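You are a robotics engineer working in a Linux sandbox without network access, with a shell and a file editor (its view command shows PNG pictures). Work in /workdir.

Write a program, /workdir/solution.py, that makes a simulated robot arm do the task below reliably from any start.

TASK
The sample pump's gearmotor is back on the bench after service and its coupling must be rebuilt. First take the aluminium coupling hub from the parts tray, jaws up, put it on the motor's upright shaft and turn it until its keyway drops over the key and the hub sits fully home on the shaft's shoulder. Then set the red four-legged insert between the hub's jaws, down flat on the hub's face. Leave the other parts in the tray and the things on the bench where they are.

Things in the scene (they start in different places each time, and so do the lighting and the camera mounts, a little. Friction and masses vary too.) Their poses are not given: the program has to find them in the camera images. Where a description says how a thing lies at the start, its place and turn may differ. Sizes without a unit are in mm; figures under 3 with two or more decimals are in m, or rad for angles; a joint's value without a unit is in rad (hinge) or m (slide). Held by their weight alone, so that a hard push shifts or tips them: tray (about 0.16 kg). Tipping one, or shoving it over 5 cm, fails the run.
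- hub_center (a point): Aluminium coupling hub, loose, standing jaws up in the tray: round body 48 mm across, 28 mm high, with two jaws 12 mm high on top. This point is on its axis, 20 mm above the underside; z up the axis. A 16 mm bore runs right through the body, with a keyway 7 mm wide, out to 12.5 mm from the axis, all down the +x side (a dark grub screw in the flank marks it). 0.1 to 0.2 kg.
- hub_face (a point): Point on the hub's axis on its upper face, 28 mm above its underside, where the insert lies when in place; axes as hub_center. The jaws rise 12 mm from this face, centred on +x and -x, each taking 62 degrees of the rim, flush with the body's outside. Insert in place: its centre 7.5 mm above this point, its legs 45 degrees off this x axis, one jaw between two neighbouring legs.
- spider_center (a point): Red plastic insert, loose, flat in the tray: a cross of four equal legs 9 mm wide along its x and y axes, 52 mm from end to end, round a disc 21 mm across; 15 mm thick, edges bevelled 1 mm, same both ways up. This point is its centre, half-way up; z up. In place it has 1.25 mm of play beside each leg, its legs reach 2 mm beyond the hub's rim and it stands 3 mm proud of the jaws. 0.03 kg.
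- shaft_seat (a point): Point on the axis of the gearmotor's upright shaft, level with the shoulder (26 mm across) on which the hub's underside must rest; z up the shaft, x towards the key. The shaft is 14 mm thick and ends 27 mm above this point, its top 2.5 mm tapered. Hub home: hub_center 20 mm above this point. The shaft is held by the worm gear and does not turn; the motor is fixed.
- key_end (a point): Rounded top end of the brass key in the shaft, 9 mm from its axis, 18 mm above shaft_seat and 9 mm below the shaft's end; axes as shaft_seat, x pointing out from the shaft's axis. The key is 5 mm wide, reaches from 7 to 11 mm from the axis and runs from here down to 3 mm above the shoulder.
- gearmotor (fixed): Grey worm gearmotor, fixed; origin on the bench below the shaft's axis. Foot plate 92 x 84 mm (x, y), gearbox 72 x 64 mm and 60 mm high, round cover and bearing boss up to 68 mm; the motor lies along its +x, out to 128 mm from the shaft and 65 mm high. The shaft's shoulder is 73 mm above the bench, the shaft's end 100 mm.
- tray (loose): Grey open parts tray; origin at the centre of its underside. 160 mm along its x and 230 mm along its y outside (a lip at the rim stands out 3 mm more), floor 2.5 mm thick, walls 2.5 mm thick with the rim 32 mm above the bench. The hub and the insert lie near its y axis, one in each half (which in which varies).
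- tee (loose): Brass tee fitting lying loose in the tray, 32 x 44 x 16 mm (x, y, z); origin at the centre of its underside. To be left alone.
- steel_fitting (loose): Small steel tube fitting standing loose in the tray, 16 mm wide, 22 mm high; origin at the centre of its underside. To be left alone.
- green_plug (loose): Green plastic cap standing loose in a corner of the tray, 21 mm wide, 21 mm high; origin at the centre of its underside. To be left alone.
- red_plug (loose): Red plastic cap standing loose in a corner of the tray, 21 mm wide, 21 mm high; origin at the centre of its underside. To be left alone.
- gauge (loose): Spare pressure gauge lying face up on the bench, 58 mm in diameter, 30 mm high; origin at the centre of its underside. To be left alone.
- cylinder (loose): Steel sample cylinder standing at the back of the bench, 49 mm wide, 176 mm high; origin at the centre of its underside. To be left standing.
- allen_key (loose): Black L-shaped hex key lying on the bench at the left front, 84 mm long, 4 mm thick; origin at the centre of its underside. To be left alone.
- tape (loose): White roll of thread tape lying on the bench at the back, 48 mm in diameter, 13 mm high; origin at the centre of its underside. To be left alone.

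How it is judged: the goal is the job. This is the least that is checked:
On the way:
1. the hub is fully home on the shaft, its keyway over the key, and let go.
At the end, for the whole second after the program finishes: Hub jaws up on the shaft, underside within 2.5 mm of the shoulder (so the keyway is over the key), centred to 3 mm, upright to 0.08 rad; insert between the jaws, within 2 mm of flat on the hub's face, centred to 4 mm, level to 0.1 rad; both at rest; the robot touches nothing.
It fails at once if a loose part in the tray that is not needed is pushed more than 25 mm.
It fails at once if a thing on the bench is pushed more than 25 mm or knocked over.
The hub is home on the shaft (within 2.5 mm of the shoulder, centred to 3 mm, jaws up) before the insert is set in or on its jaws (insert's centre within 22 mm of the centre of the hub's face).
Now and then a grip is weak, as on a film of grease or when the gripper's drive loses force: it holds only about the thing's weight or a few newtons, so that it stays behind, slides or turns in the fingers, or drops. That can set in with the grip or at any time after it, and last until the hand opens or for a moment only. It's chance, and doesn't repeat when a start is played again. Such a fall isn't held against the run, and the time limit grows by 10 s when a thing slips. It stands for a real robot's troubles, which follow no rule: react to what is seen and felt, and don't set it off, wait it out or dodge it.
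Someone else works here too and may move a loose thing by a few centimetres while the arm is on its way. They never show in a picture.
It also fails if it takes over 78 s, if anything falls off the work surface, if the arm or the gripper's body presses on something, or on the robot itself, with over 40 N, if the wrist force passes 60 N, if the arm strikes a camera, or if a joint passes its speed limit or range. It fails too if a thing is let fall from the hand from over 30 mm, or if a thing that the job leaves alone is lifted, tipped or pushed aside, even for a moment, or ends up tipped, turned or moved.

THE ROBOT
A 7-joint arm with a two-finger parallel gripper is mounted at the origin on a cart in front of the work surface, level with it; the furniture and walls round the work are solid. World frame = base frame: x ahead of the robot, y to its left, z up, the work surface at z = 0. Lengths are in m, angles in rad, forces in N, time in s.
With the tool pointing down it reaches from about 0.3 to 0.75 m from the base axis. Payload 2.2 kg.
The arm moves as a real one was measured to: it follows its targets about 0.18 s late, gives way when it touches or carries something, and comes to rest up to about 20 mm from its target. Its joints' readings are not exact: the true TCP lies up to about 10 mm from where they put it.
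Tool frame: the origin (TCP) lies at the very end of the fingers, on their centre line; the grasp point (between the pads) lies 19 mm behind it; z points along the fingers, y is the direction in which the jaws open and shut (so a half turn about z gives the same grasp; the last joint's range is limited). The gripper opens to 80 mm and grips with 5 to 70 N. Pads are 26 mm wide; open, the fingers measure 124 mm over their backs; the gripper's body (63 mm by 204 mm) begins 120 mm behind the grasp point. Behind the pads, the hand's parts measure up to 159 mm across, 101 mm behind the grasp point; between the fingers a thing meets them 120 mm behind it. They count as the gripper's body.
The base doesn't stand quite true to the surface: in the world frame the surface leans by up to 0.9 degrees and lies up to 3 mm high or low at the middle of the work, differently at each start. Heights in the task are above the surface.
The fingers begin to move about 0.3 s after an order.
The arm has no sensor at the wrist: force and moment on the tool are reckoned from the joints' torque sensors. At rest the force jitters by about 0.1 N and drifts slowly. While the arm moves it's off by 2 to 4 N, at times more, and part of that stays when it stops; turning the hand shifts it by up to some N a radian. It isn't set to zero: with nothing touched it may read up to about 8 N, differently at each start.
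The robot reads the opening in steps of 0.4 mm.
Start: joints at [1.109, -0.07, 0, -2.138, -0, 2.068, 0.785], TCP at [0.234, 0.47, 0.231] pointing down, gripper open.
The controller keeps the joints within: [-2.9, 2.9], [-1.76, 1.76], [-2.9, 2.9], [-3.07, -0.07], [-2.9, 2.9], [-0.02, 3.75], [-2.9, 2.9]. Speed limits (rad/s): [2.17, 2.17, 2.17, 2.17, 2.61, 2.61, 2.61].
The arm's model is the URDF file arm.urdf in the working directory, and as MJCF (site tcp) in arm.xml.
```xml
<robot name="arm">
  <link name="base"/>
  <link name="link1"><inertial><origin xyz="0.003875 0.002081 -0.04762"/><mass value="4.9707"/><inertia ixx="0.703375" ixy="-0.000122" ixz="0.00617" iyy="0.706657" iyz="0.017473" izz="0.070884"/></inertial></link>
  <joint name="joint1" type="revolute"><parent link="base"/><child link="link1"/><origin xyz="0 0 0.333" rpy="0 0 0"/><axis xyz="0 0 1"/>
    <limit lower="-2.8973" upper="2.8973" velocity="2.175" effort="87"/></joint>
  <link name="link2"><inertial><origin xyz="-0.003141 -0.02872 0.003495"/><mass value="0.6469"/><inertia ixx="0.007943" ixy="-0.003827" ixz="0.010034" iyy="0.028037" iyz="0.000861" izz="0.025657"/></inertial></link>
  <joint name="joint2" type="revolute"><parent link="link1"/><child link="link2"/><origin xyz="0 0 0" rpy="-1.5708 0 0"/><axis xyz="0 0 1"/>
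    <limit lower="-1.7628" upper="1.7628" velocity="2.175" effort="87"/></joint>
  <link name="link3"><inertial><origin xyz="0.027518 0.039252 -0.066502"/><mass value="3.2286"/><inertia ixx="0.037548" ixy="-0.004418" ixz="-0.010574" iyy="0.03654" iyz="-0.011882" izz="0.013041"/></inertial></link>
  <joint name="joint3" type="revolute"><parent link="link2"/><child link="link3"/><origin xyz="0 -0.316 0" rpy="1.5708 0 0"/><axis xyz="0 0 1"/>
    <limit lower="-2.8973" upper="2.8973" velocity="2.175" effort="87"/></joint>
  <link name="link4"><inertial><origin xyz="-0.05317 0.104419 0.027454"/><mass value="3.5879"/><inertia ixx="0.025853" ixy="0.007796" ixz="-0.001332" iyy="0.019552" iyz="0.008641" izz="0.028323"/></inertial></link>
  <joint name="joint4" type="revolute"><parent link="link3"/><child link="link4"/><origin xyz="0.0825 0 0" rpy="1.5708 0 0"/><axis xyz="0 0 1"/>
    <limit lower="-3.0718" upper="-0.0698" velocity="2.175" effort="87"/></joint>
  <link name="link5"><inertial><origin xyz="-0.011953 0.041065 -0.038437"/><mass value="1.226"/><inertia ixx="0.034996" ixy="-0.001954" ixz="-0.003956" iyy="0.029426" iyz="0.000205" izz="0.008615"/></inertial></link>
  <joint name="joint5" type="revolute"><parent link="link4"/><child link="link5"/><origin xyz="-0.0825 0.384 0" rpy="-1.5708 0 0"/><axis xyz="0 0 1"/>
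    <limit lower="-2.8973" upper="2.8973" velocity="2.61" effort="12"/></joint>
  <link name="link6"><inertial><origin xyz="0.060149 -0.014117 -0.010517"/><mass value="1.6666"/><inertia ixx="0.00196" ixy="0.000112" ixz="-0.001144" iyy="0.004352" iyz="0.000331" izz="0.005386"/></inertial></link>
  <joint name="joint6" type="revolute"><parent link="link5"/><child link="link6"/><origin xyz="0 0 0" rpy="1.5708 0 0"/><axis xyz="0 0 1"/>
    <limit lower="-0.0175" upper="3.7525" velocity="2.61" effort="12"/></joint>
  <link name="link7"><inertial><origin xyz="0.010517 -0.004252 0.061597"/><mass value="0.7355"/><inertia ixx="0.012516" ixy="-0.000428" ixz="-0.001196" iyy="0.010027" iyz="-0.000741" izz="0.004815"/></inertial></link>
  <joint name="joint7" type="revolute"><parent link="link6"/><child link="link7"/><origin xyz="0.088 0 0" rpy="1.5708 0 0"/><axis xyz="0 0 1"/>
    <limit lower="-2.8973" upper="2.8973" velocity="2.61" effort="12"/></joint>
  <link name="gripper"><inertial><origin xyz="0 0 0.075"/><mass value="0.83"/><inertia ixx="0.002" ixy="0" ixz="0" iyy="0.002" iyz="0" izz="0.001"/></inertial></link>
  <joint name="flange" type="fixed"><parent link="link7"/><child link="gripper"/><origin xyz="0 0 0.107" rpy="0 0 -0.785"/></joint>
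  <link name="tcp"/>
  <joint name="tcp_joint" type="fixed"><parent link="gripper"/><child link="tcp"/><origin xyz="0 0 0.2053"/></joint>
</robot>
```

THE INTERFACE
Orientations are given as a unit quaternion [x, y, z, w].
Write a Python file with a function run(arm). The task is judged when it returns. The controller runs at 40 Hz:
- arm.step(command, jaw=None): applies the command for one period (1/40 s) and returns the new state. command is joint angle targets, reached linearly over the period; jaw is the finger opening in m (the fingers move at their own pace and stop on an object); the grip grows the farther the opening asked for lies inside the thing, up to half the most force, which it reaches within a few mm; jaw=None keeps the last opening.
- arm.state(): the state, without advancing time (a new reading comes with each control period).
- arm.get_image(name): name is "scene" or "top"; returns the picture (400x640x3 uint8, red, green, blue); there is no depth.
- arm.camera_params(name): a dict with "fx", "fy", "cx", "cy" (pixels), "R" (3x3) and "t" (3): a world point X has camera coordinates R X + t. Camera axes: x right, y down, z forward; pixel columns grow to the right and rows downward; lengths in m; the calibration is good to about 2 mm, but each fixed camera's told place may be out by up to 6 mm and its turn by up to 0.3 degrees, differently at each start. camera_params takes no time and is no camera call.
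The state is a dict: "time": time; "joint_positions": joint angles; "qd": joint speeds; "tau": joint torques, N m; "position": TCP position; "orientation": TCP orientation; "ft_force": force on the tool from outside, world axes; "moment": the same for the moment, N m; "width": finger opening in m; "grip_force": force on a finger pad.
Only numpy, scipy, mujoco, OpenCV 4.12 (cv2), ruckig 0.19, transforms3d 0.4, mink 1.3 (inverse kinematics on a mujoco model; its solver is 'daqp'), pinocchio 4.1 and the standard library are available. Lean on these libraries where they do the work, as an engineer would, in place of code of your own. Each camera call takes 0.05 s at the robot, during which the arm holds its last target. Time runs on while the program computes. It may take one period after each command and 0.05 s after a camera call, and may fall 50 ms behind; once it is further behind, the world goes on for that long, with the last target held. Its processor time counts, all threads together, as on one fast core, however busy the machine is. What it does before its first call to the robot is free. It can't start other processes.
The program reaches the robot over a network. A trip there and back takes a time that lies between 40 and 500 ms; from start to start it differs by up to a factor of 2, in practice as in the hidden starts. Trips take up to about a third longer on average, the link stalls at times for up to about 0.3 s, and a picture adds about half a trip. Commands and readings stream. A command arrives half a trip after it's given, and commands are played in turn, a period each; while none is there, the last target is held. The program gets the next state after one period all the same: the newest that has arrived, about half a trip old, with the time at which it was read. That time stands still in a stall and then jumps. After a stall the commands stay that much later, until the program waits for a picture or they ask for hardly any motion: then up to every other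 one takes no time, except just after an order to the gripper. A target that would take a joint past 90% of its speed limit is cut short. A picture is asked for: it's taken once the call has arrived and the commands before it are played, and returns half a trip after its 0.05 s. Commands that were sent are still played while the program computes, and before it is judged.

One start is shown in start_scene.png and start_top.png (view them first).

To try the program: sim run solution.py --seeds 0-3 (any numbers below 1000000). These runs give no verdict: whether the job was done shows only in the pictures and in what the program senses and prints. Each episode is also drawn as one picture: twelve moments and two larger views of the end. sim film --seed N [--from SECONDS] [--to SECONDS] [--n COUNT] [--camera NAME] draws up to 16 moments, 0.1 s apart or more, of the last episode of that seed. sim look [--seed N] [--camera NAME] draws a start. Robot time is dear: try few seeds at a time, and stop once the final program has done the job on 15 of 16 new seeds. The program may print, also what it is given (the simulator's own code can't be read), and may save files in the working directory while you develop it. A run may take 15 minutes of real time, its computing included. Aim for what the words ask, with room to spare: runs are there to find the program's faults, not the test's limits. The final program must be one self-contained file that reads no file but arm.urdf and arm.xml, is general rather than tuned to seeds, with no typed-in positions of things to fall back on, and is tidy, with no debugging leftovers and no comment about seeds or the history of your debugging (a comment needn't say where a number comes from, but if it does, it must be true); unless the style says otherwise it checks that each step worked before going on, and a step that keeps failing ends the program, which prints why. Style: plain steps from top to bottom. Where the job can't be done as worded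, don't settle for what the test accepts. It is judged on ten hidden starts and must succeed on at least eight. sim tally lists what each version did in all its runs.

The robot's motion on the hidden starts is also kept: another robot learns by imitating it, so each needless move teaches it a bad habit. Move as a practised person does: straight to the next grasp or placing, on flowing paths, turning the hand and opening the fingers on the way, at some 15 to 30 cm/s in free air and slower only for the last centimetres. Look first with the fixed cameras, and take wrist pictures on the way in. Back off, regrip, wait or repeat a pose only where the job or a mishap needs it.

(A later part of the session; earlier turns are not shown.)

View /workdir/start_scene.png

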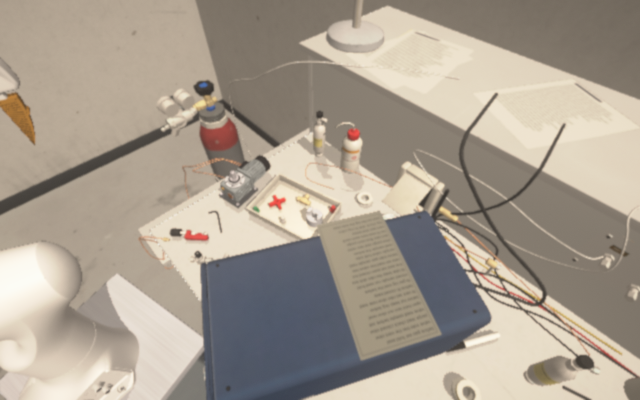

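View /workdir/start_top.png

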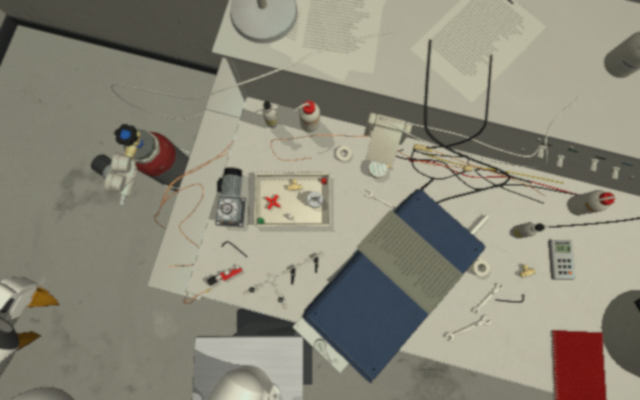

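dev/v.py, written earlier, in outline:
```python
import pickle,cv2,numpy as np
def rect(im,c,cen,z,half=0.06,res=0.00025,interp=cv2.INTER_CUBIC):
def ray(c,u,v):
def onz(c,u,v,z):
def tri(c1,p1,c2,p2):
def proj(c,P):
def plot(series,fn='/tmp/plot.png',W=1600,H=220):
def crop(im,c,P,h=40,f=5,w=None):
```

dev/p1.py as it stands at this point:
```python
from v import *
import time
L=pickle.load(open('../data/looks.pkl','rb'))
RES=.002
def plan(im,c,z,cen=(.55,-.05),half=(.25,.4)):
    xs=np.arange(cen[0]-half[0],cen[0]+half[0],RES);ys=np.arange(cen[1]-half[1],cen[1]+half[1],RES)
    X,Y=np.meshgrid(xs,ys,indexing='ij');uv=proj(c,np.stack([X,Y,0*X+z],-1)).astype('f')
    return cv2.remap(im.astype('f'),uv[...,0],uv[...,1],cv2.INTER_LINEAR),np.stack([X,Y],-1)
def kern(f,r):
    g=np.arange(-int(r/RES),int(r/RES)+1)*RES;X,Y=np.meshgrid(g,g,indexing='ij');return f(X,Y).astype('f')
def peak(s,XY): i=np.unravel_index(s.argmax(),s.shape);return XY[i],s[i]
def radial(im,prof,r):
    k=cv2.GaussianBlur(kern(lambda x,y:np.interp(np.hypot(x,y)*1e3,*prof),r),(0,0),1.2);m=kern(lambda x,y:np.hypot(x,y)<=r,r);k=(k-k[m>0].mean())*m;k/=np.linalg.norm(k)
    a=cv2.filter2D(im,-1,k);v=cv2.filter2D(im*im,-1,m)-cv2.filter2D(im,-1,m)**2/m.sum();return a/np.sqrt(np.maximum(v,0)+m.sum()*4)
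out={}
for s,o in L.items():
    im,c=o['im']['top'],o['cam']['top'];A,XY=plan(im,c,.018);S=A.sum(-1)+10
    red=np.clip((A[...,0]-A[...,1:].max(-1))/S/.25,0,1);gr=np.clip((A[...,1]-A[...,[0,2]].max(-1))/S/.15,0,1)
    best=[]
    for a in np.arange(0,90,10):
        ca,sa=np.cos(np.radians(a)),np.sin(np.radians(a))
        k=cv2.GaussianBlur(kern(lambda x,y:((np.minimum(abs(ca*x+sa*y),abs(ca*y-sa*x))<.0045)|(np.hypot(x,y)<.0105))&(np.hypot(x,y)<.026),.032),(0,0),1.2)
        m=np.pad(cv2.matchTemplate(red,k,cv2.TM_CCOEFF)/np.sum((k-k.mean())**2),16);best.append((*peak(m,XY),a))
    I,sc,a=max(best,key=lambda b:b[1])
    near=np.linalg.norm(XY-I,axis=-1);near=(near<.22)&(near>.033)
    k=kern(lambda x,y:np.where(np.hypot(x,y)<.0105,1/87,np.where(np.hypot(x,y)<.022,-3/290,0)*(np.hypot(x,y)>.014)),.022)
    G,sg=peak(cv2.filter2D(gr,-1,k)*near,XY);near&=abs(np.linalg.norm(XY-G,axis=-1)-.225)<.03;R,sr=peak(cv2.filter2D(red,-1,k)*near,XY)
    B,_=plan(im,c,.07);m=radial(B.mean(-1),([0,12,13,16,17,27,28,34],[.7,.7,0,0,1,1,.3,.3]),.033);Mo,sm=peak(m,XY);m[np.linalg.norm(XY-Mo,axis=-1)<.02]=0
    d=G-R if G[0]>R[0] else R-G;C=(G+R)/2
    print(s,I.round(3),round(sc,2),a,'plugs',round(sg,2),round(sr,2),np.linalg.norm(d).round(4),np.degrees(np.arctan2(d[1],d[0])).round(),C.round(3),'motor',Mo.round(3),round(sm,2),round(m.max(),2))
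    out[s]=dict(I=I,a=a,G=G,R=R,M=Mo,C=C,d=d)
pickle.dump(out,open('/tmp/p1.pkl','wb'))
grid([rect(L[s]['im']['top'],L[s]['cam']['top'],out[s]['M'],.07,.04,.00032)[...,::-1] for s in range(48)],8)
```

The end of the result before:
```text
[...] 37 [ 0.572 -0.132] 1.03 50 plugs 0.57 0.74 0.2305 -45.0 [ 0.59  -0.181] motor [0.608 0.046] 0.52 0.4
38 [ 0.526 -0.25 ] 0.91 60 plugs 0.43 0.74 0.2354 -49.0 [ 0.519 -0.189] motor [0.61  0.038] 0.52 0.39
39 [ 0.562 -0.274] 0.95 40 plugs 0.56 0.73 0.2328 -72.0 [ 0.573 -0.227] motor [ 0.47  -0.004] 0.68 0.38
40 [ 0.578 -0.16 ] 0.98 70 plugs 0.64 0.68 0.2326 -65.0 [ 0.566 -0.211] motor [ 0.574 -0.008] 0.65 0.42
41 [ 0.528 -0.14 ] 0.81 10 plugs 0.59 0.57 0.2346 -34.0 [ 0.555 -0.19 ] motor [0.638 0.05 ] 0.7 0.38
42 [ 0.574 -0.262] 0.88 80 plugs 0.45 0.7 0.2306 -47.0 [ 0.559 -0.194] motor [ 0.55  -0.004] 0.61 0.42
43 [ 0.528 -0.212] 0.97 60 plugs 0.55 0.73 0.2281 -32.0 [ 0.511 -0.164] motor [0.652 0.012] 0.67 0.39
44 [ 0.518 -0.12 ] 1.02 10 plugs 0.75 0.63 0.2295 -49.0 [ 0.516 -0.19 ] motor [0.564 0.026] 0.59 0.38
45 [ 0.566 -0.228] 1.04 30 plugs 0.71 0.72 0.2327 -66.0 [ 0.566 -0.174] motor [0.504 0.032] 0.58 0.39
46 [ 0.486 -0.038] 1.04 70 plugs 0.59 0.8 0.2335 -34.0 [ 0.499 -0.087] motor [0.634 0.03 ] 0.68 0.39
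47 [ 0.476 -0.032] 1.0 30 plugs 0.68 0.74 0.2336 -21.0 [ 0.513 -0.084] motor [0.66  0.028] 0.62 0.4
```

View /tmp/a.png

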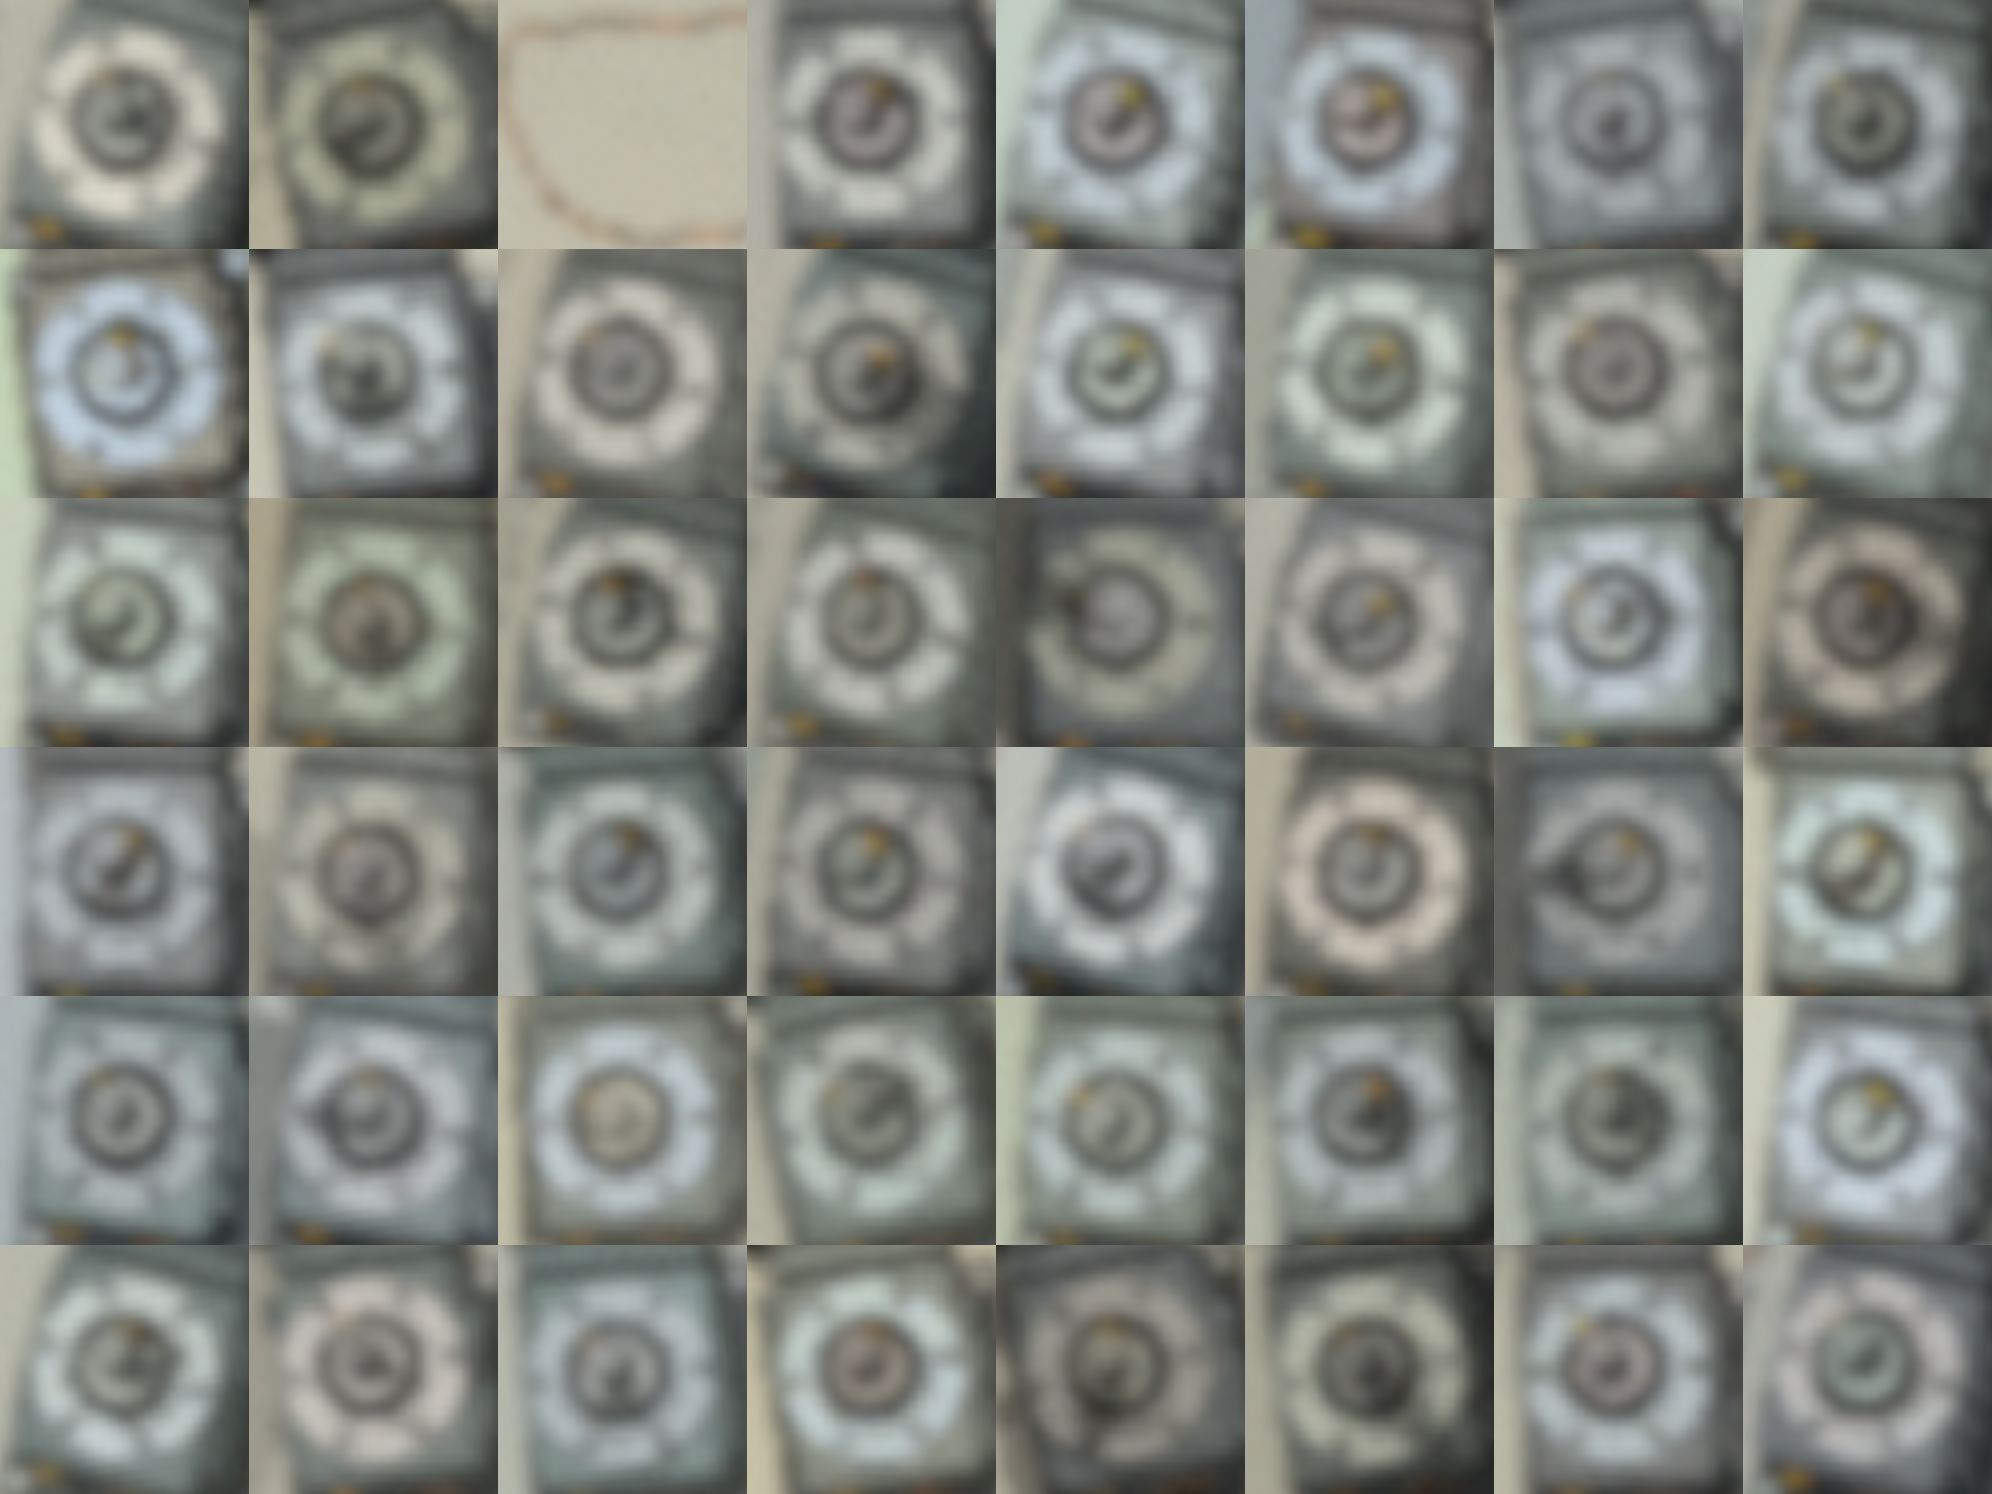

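```bash
cd /workdir/dev; cat > p2.py <<'E'
exec(open('p1.py').read().split('out={}')[0])
out=pickle.load(open('/tmp/p1.pkl','rb'))
def rings(A):
    G=np.log(A+15); G=np.dstack([G.mean(-1),3*(G[...,0]-G[...,2]),3*(G[...,1]-(G[...,0]+G[...,2])/2)]);G=cv2.GaussianBlur(G,(0,0),.8)
    z=(cv2.Sobel(G,-1,0,1)+1j*cv2.Sobel(G,-1,1,0))**2/64; z=z.sum(-1)/(abs(z).sum(-1)+.01**2)
    w=lambda x,y:np.exp(-((np.hypot(x,y)-.0245)/.003)**2)+np.exp(-((np.hypot(x,y)-.008)/.003)**2)
    n=kern(w,.03).sum()
    return (cv2.filter2D(z.real.copy(),-1,kern(lambda x,y:w(x,y)*np.cos(2*np.arctan2(y,x)),.03))+cv2.filter2D(z.imag.copy(),-1,kern(lambda x,y:w(x,y)*np.sin(2*np.arctan2(y,x)),.03)))/n
def motor(im,c):
    A,XY=plan(im,c,.06);g=cv2.resize(np.log(A.mean(-1)+15),None,fx=.5,fy=.5,interpolation=cv2.INTER_AREA);xy=cv2.resize(XY,None,fx=.5,fy=.5,interpolation=cv2.INTER_AREA)
    return g,xy
for s,o in L.items():
    im,c=o['im']['top'],o['cam']['top'];A,XY=plan(im,c,.03);m=rings(A);q=out[s]
    m*=np.linalg.norm(XY-q['C'],axis=-1)<.11
    H,sc=peak(m,XY);m[np.linalg.norm(XY-H,axis=-1)<.012]=0
    a=np.arctan2(q['d'][1],q['d'][0])+np.radians(57);Rm=np.array([[np.cos(a),np.sin(a)],[-np.sin(a),np.cos(a)]])
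    print(s,H.round(3),round(sc,2),round(m.max(),2),(Rm@(H-q['C'])).round(3),(Rm@(q['I']-q['C'])).round(3));q['H']=H;q['ty']=a
    th=np.radians(np.arange(-40,40,.5));B=cv2.GaussianBlur(im.mean(-1).astype('f'),(0,0),1)
    P=np.stack([q['M'][0]+.117*np.cos(th),q['M'][1]+.117*np.sin(th),0*th+.05],-1);uv=proj(c,P).astype('f');v=cv2.remap(B,uv[None,:,0],uv[None,:,1],1)[0];w=np.clip(np.percentile(v,70)*.5-v,0,None)+1e-9;q['my']=(w*th).sum()/w.sum()
pickle.dump(out,open('/tmp/p2.pkl','wb'))
def st(a): a=a.astype('f');lo,hi=np.percentile(a,[1,99.5]);return np.clip((a-lo)/(hi-lo)*255,0,255).astype('u1')
grid([st(rect(L[s]['im']['top'],L[s]['cam']['top'],out[s]['H'],.03,.04,.00032))[...,::-1] for s in range(48)],8)
T=[]
for z in(.065,.003):
  acc=[]
  for s in L:
    if s==2: continue
    q=out[s];r=rect(L[s]['im']['top'],L[s]['cam']['top'],q['M']+(q['M']-[.35,-.2])*(.07-z)/1.3*(z>.01),z,.14,.0004);r=cv2.warpAffine(r,cv2.getRotationMatrix2D((350,350),-np.degrees(q['my']),1),(700,700));acc.append(r)
  T.append(np.mean(acc,0).astype('u1')[...,::-1])
acc=[]
for s in L:
    q=out[s];r=rect(L[s]['im']['top'],L[s]['cam']['top'],q['C']-(q['C']-[.35,-.2])*.014/1.35,.032,.14,.0004);r=cv2.warpAffine(r,cv2.getRotationMatrix2D((350,350),-np.degrees(q['ty']),1),(700,700));acc.append(r)
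T.append(st(np.mean(acc,0))[...,::-1])
grid(T,3,'/tmp/b.png')
E
python p2.py
```

View /tmp/a.png

View /tmp/b.png

```text
0 [ 0.536 -0.25 ] 0.78 0.41 [ 0.012 -0.059] [0.01 0.05]
1 [ 0.516 -0.092] 0.81 0.39 [-0.008  0.066] [-0.012 -0.06 ]
2 [ 0.588 -0.23 ] 0.85 0.47 [ 0.015 -0.056] [-0.003  0.063]
3 [ 0.516 -0.124] 0.85 0.39 [-0.004  0.062] [-0.007 -0.057]
4 [ 0.568 -0.106] 0.74 0.4 [-0.002  0.066] [ 0.015 -0.051]
5 [ 0.568 -0.266] 0.85 0.37 [ 0.001 -0.059] [-0.002  0.069]
6 [ 0.492 -0.08 ] 0.49 0.4 [0.004 0.055] [ 0.011 -0.053]
7 [ 0.578 -0.104] 0.87 0.44 [-0.006  0.061] [ 0.017 -0.054]
8 [ 0.578 -0.162] 0.91 0.42 [-0.007  0.053] [-0.005 -0.056]
9 [ 0.516 -0.216] 0.84 0.54 [-0.005 -0.054] [-0.015  0.066]
10 [ 0.578 -0.174] 0.89 0.4 [0.002 0.066] [-0.01  -0.052]
11 [ 0.594 -0.132] 0.78 0.5 [0.006 0.056] [ 0.005 -0.06 ]
12 [ 0.532 -0.14 ] 0.89 0.36 [ 0.003 -0.05 ] [-0.009  0.054]
13 [ 0.582 -0.266] 0.84 0.44 [ 0.003 -0.067] [-0.011  0.059]
14 [ 0.546 -0.104] 0.88 0.36 [0.006 0.064] [-0.006 -0.058]
15 [ 0.594 -0.13 ] 0.66 0.35 [0.002 0.07 ] [-0.002 -0.064]
16 [ 0.64  -0.246] 0.75 0.63 [ 0.006 -0.065] [-0.012  0.065]
17 [ 0.56 -0.13] 0.87 0.44 [-0.014  0.07 ] [ 0.001 -0.057]
18 [ 0.596 -0.098] 0.84 0.4 [0.013 0.068] [ 0.008 -0.054]
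19 [ 0.546 -0.088] 0.87 0.36 [-0.004  0.061] [-0.002 -0.06 ]
20 [ 0.536 -0.204] 0.75 0.52 [ 0.008 -0.068] [-0.004  0.051]
21 [ 0.556 -0.244] 0.74 0.44 [-0.005 -0.066] [0.016 0.055]
22 [ 0.544 -0.136] 0.87 0.47 [-0.002  0.053] [-0.003 -0.069]
23 [ 0.61  -0.212] 0.8 0.52 [ 0.002 -0.056] [-0.014  0.057]
24 [ 0.522 -0.152] 0.54 0.42 [-0.024 -0.056] [0.011 0.05 ]
25 [ 0.552 -0.15 ] 0.79 0.45 [-0.004  0.065] [ 0.001 -0.052]
26 [ 0.508 -0.108] 0.87 0.38 [0.016 0.058] [ 0.003 -0.053]
27 [ 0.582 -0.204] 0.76 0.47 [ 0.013 -0.062] [0.013 0.067]
28 [ 0.516 -0.196] 0.81 0.47 [-0.006 -0.061] [0.006 0.053]
29 [ 0.528 -0.13 ] 0.86 0.38 [0.016 0.067] [ 0.013 -0.062]
30 [ 0.532 -0.226] 0.79 0.4 [ 0.008 -0.054] [0.012 0.059]
31 [ 0.522 -0.14 ] 0.88 0.6 [0.006 0.052] [-0.005 -0.063]
32 [ 0.544 -0.104] 0.45 0.38 [-0.007  0.069] [-0.005 -0.067]
33 [ 0.496 -0.114] 0.71 0.51 [-0.012  0.057] [ 0.009 -0.068]
34 [ 0.594 -0.162] 0.91 0.47 [0.01  0.055] [ 0.014 -0.066]
35 [ 0.524 -0.056] 0.88 0.49 [0.018 0.058] [-0.01  -0.059]
36 [ 0.53  -0.224] 0.77 0.45 [-0.007 -0.059] [0.004 0.068]
37 [ 0.598 -0.236] 0.84 0.49 [-0.004 -0.055] [-0.007  0.052]
38 [ 0.52  -0.122] 0.71 0.47 [0.01  0.066] [-0.001 -0.061]
39 [ 0.58 -0.17] 0.88 0.37 [-0.008  0.057] [ 0.002 -0.048]
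40 [ 0.554 -0.264] 0.85 0.43 [-0.005 -0.054] [0.005 0.052]
41 [ 0.594 -0.248] 0.82 0.43 [ 0.014 -0.069] [-0.006  0.057]
42 [ 0.552 -0.128] 0.82 0.59 [0.005 0.066] [ 0.003 -0.07 ]
43 [ 0.482 -0.116] 0.92 0.42 [-0.006  0.056] [-0.005 -0.051]
44 [ 0.534 -0.238] 0.82 0.64 [ 0.011 -0.05 ] [0.012 0.069]
45 [ 0.586 -0.116] 0.79 0.47 [0.011 0.06 ] [ 0.008 -0.053]
46 [ 0.514 -0.156] 0.9 0.4 [-0.013 -0.069] [0.007 0.05 ]
47 [ 0.542 -0.134] 0.83 0.38 [-0.006 -0.058] [0.001 0.064]
```

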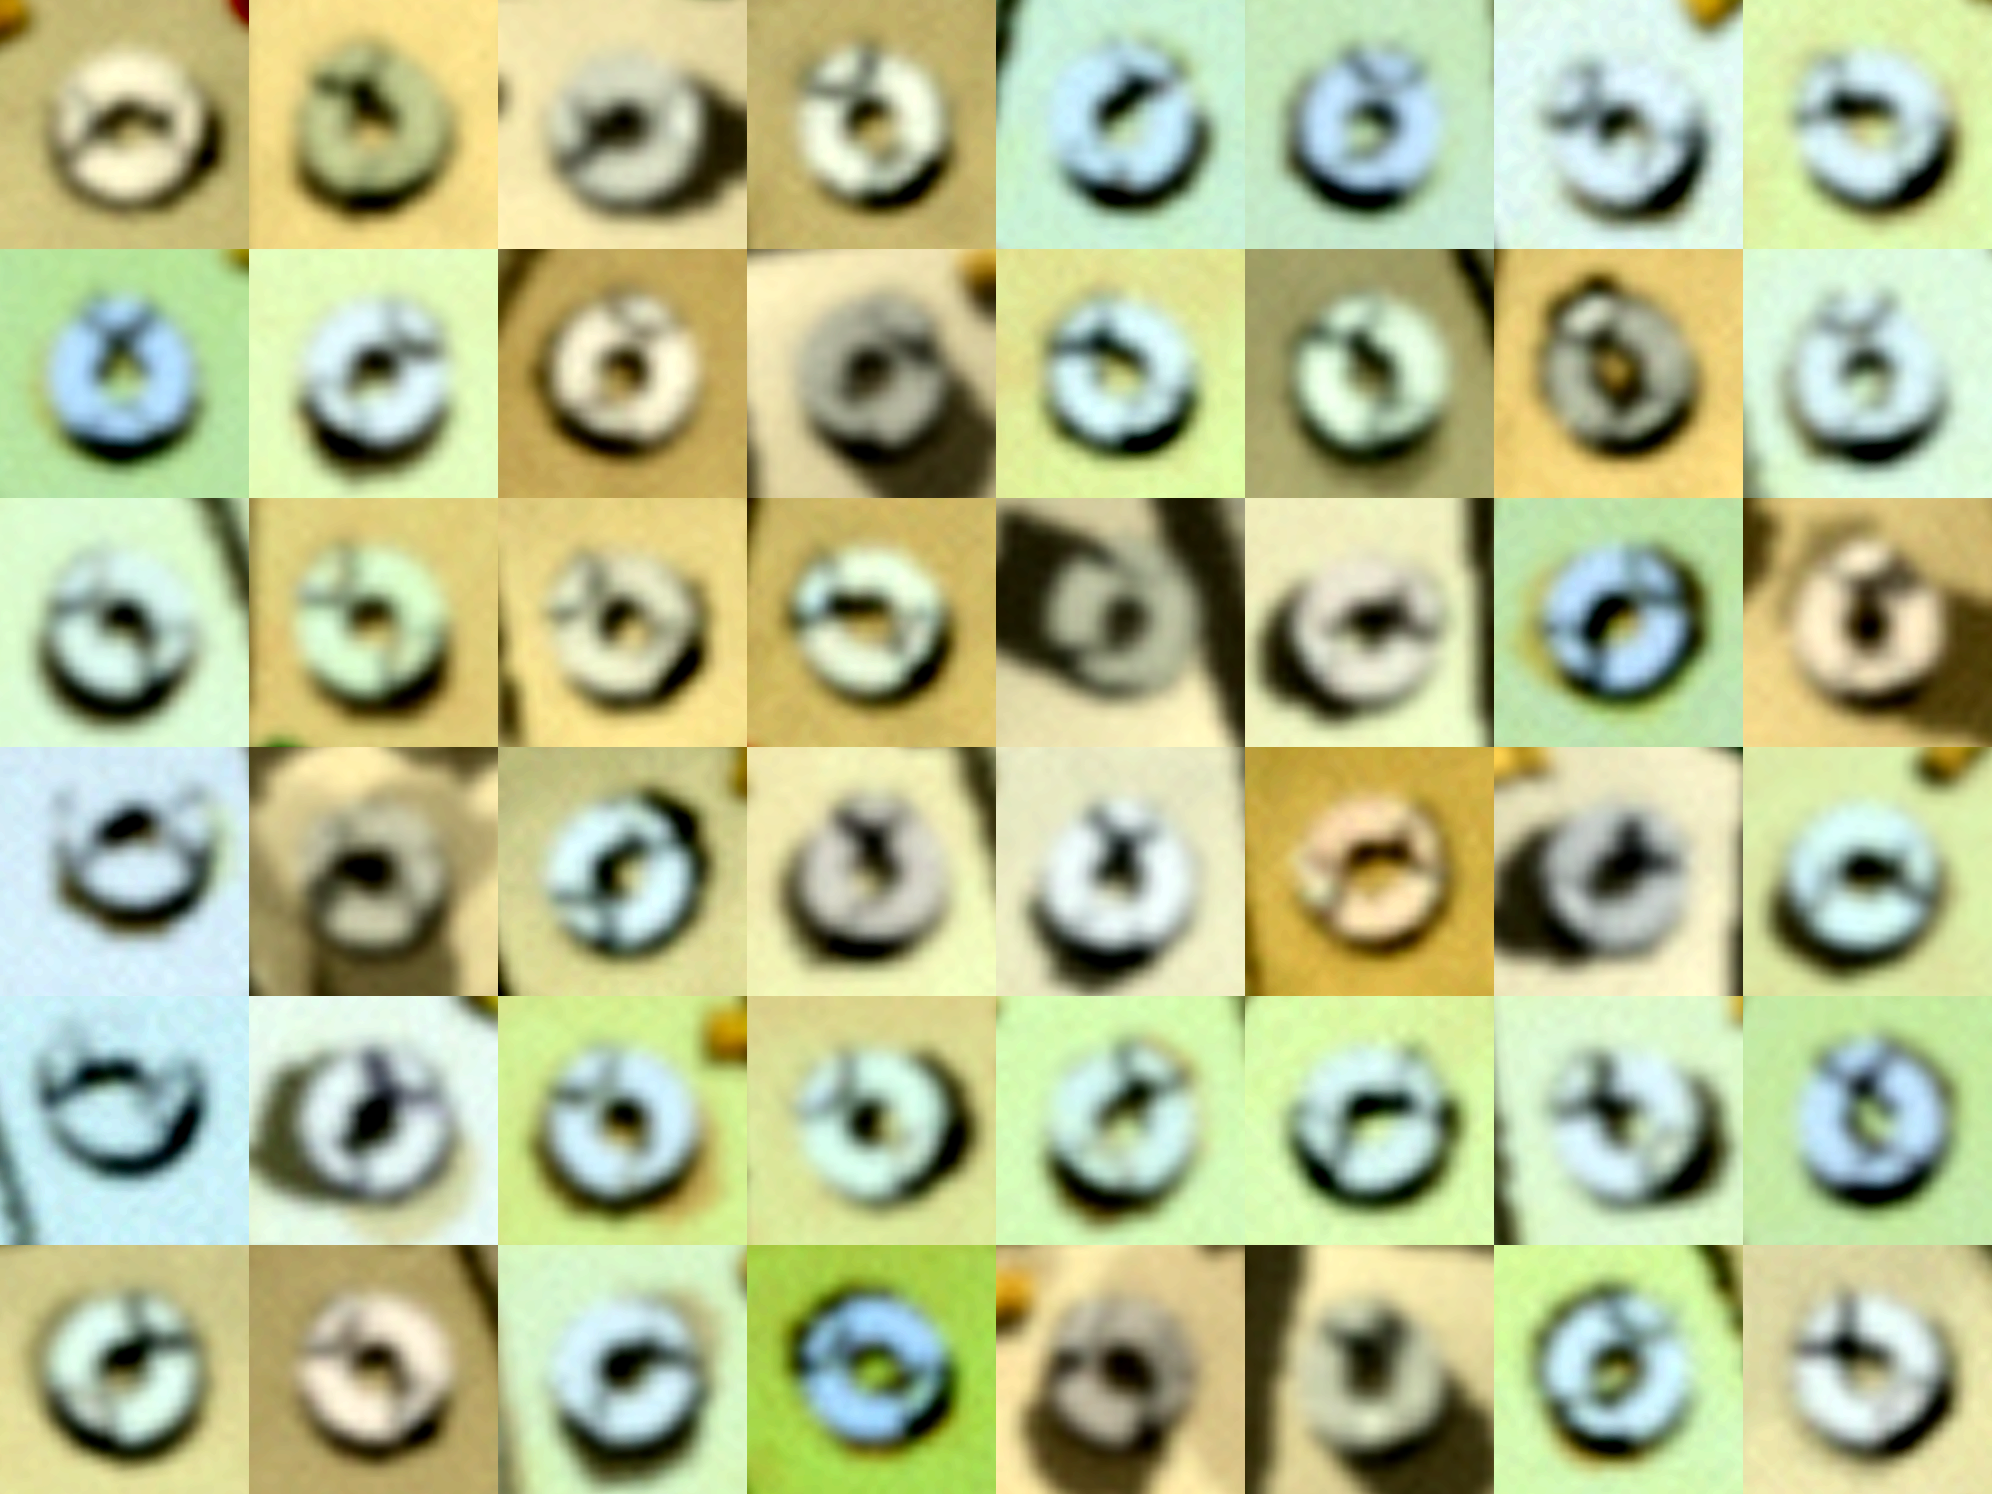

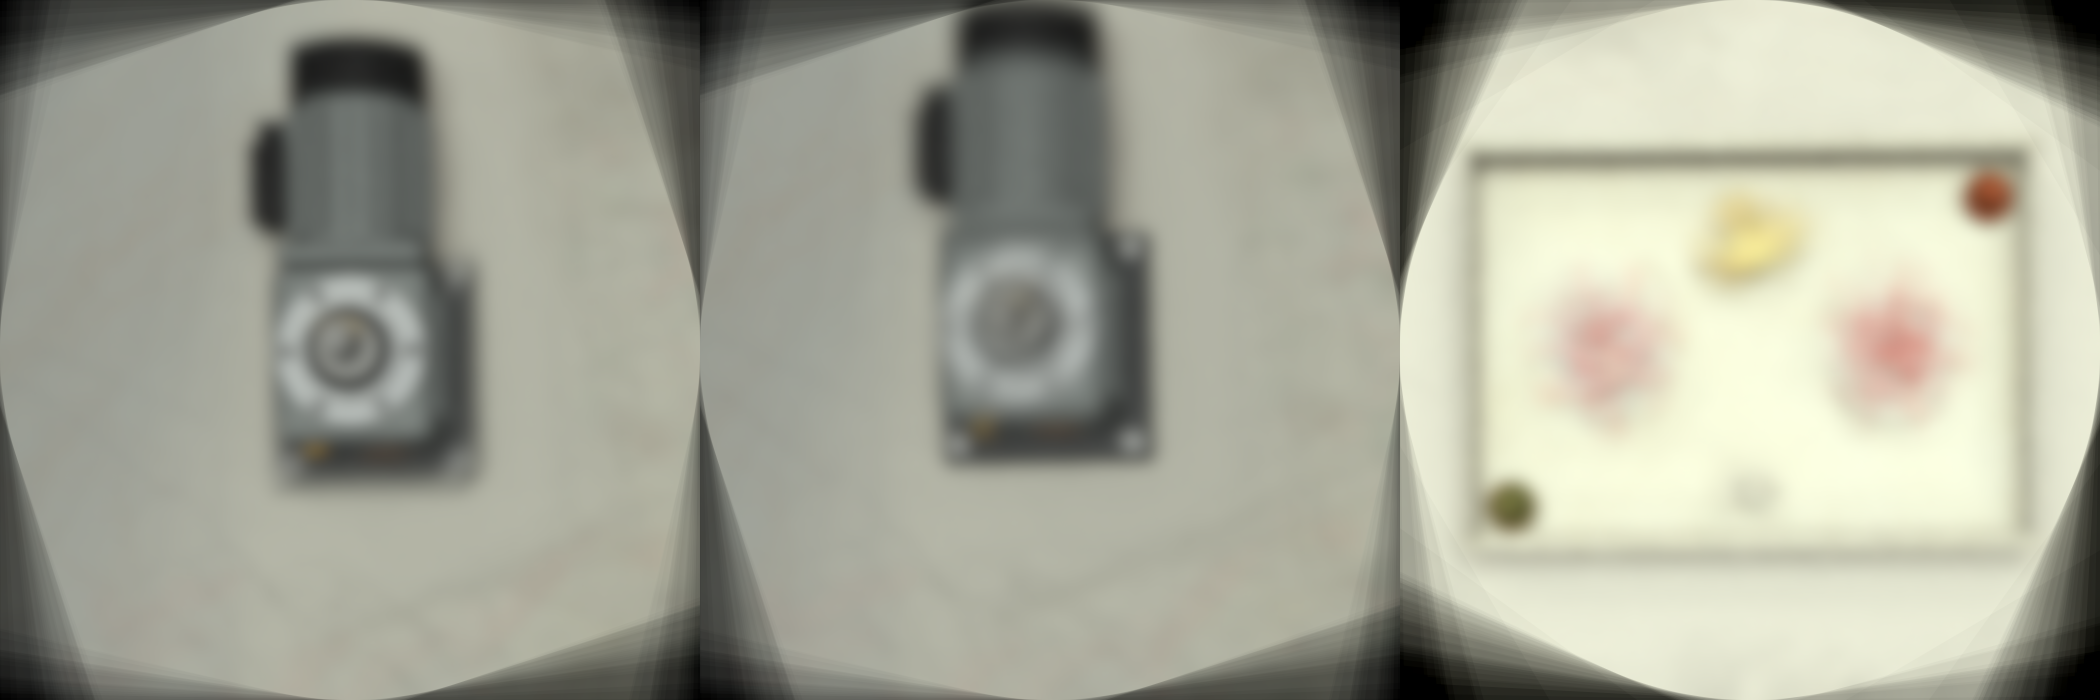

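```bash
cd /workdir/dev; cat > f2.py <<'E'
from v import *
from scipy.spatial.transform import Rotation as Rot
from scipy.optimize import least_squares
np.set_printoptions(precision=2,suppress=True,linewidth=150)
ZS=np.array([0,.015,.03,.045,.06,.075])
def orange(im):
    r,g,b=np.moveaxis(im.astype('f'),-1,0); s=r+g+b+10
    return np.clip(np.minimum((r-g)/s/.08,(g-b)/s/.11),0,1)
def outline(c,st,side,th,hw,gap=0):
    R=Rot.from_quat(st['orientation']).as_matrix();w=st['width']/2+gap
    V=np.array([[sx*h,side*(w+k*t),-z] for z,t,h in zip(ZS,th,hw) for sx in(-1,1) for k in(0,1)])
    uv=proj(c,st['position']+V@R.T);h=cv2.convexHull(uv.astype('f'),returnPoints=False)[:,0]
    return uv,h
def samples(uv,h):
    S=[]
    for a,b in zip(h,np.roll(h,-1)):
        if a>=len(uv)-4 and b>=len(uv)-4: continue
        n=max(1,int(np.linalg.norm(uv[a]-uv[b])))
        S+=[(a,b,(k+.5)/n) for k in range(n)]
    return np.array(S)
def pts(uv,S):
    a,b=uv[S[:,0].astype(int)],uv[S[:,1].astype(int)];d=b-a;d/=np.linalg.norm(d,axis=1)[:,None]
    return a+(b-a)*S[:,2:],np.c_[d[:,1],-d[:,0]]
def edges(im,p,n):
    s=np.arange(-3,3.01,.5);q=(p[:,None]+n[:,None]*s[:,None]).astype('f');v=cv2.remap(im.astype('f'),q[...,0],q[...,1],1)
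    F,B=v[:,:2].mean(1),v[:,-2:].mean(1);al=np.einsum('nsc,nc->ns',v-B[:,None],F-B)/(((F-B)**2).sum(1)[:,None]+1)
    mis=np.linalg.norm(v-B[:,None]-np.clip(al,0,1)[...,None]*(F-B)[:,None],axis=2).max(1)/(np.linalg.norm(F-B,axis=1)+1)
    return al.sum(1)*.5-3.25,(orange(F)>.8)&(orange(B)<.5)&(mis<.2)
def coarse(im,c,st,th,hw):
    o=np.round(proj(c,st['position'])).astype(int)-60;m=np.zeros((121,121),'f')
    for s in(-1,1):
        uv,h=outline(c,st,s,th,hw);cv2.fillConvexPoly(m,np.round((uv[h]-o)*16).astype('i'),1,8,4)
    O=cv2.getRectSubPix(orange(im),(137,137),tuple(o+60.));k=m-cv2.GaussianBlur(m,(0,0),2.5)
    r=cv2.matchTemplate(O,k,cv2.TM_CCORR);return np.array(cv2.minMaxLoc(r)[3])-8.
if __name__=='__main__':
  V=[]
  for f in('e1','e2'):
    d=pickle.load(open(f'../data/{f}.pkl','rb'))
    for i,p in enumerate(d['pics']):
        for n in('scene','top'):
            if n=='top' and (f,i) not in [('e1',0),('e1',1),('e1',2),('e1',3),('e2',1),('e2',2),('e2',5),('e2',6),('e2',7)]: continue
            if n=='scene' and (i==0 or (f,i) in[('e2',3),('e1',8)]): continue
            V.append((f,i,n,p[n],d['cam'][n],p['st']))
  th=np.array([2,10,17,23,28,33.])*1e-3;hw=np.full(6,.012);gap=0
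  sh=np.array([coarse(v[3],v[4],v[5],th,hw) for v in V]);print(sh.T)
  for it in range(6):
    obs=[]
    for k,v in enumerate(V):
        for s in(-1,1):
            uv,h=outline(v[4],v[5],s,th,hw,gap+.0015*(v[5]['grip_force']>5));S=samples(uv,h);p,n=pts(uv,S);p=p+sh[k];e,ok=edges(v[3],p,n)
            if ok.any(): obs.append((k,s,S[ok],(p+n*e[:,None])[ok]))
    def F(x):
        r=[]
        for k,s,S,E in obs:
            v=V[k];uv,_=outline(v[4],v[5],s,x[:6]*1e-3,x[6:12]*1e-3,1e-3*(x[12]+x[13]*(v[5]['grip_force']>5)));p,n=pts(uv,S);r.append(((E-p-x[14+2*k:16+2*k])*n).sum(1))
        return np.r_[np.concatenate(r),np.diff(x[:6],2)*.1,np.diff(x[6:12],2)*.3,(x[0]-2)*.5]
    r=least_squares(F,np.r_[th*1e3,hw*1e3,0,0,sh.ravel()],loss='cauchy',f_scale=.3);x=r.x;th,hw,gap,sh=x[:6]*1e-3,x[6:12]*1e-3,x[12]*1e-3,x[14:].reshape(-1,2)
    print(x[:14],np.median(abs(r.fun)))
  T=[]
  for k,v in enumerate(V):
    c=v[4];z=(c['R']@v[5]['position']+c['t'])[2];print(v[:3],v[5]['position'],'mm',sh[k]*z/c['fx']*1e3,sum(len(o[2]) for o in obs if o[0]==k))
    C=v[5]['position']+[0,0,.03];im=crop(v[3],c,C,34,5);o=np.round(proj(c,C))-34
    for s in(-1,1):
        uv,h=outline(c,v[5],s,th,hw,gap);cv2.polylines(im,[((uv[h]+sh[k]-o+.5)*5).astype('i')],1,(0,255,0))
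    for ob in obs:
        if ob[0]==k:
            for e in ob[3]: cv2.circle(im,tuple(((e-o+.5)*5).astype(int).tolist()),1,(255,0,0),-1)
    T.append(im)
  grid(T,6)
E
python f2.py
```

View /tmp/a.png

```text
[[-3. -3. -2. -3. -3. -3. -1. -3. -3. -2. -2. -3. -3. -2. -2. -3. -3. -2. -3. -3. -3. -2. -3.]
 [ 1. -2.  0. -1. -2. -2.  3. -3. -2. -2. -2. -2. -2. -1. -2. -3. -2. -1. -2. -3. -2. -3. -3.]]
[ 2.47 12.07 18.9  25.06 30.37 34.48 12.27 12.01 12.21 12.32 12.29 12.75  0.38 -0.02] 0.14617851613279426
[ 4.03 12.17 19.33 25.75 30.74 35.83 11.91 11.91 12.15 12.04 11.88 12.19  0.29  0.01] 0.1588242141205548
[ 3.65 12.24 19.32 25.8  30.87 35.34 11.84 11.86 12.05 11.99 12.06 12.19  0.26  0.04] 0.1603346381879015
[ 3.82 12.4  19.43 25.86 30.9  35.69 11.9  11.81 12.05 12.04 11.8  12.01  0.26  0.06] 0.16008054719927983
[ 3.96 12.53 19.57 26.02 30.78 36.02 11.82 11.79 11.97 11.92 11.79 11.72  0.18  0.11] 0.16118246428098043
[ 3.88 12.5  19.5  25.95 31.09 35.65 11.8  11.79 12.   11.94 11.96 12.02  0.19  0.09] 0.1583370466342036
('e1', 0, 'top') [0.23 0.47 0.23] mm [-7.19  2.47] 77
('e1', 1, 'scene') [0.58 0.2  0.17] mm [-10.08  -6.02] 58
('e1', 1, 'top') [0.58 0.2  0.17] mm [-5.64 -0.96] 14
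('e1', 2, 'scene') [0.61 0.03 0.13] mm [-7.29 -7.19] 72
('e1', 2, 'top') [0.61 0.03 0.13] mm [-8.17 -3.5 ] 23
('e1', 3, 'scene') [0.61 0.03 0.13] mm [-8.51 -5.95] 73
('e1', 3, 'top') [0.61 0.03 0.13] mm [-7.15e+11  2.15e+11] 0
('e1', 4, 'scene') [0.61 0.03 0.13] mm [-8.86 -5.11] 57
('e1', 5, 'scene') [ 0.54 -0.13  0.11] mm [-6.33 -5.38] 70
('e1', 6, 'scene') [ 0.53 -0.19  0.1 ] mm [-5.56 -5.5 ] 75
('e1', 7, 'scene') [ 0.53 -0.25  0.08] mm [-5.5  -4.35] 67
('e2', 1, 'scene') [0.55 0.05 0.17] mm [-8.66 -6.16] 67
('e2', 1, 'top') [0.55 0.05 0.17] mm [-7.08 -5.2 ] 16
('e2', 2, 'scene') [ 0.54 -0.22  0.08] mm [-5.68 -4.05] 78
('e2', 2, 'top') [ 0.54 -0.22  0.08] mm [-5.99 -3.53] 19
('e2', 4, 'scene') [ 0.57 -0.14  0.15] mm [-7.96 -7.58] 65
('e2', 5, 'scene') [0.62 0.02 0.14] mm [-9.23 -6.45] 74
('e2', 5, 'top') [0.62 0.02 0.14] mm [-8.73 -4.12] 34
('e2', 6, 'scene') [0.62 0.02 0.13] mm [-8.05 -6.93] 68
('e2', 6, 'top') [0.62 0.02 0.13] mm [-8.45 -5.45] 18
('e2', 7, 'scene') [0.62 0.03 0.11] mm [-7.72 -6.86] 58
('e2', 7, 'top') [0.62 0.03 0.11] mm [-8.28 -4.85] 20
('e2', 8, 'scene') [0.62 0.02 0.11] mm [-8.21  2.36] 35
/workdir/dev/f2.py:64: RuntimeWarning: invalid value encountered in cast
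  uv,h=outline(c,v[5],s,th,hw,gap);cv2.polylines(im,[((uv[h]+sh[k]-o+.5)*5).astype('i')],1,(0,255,0))
```

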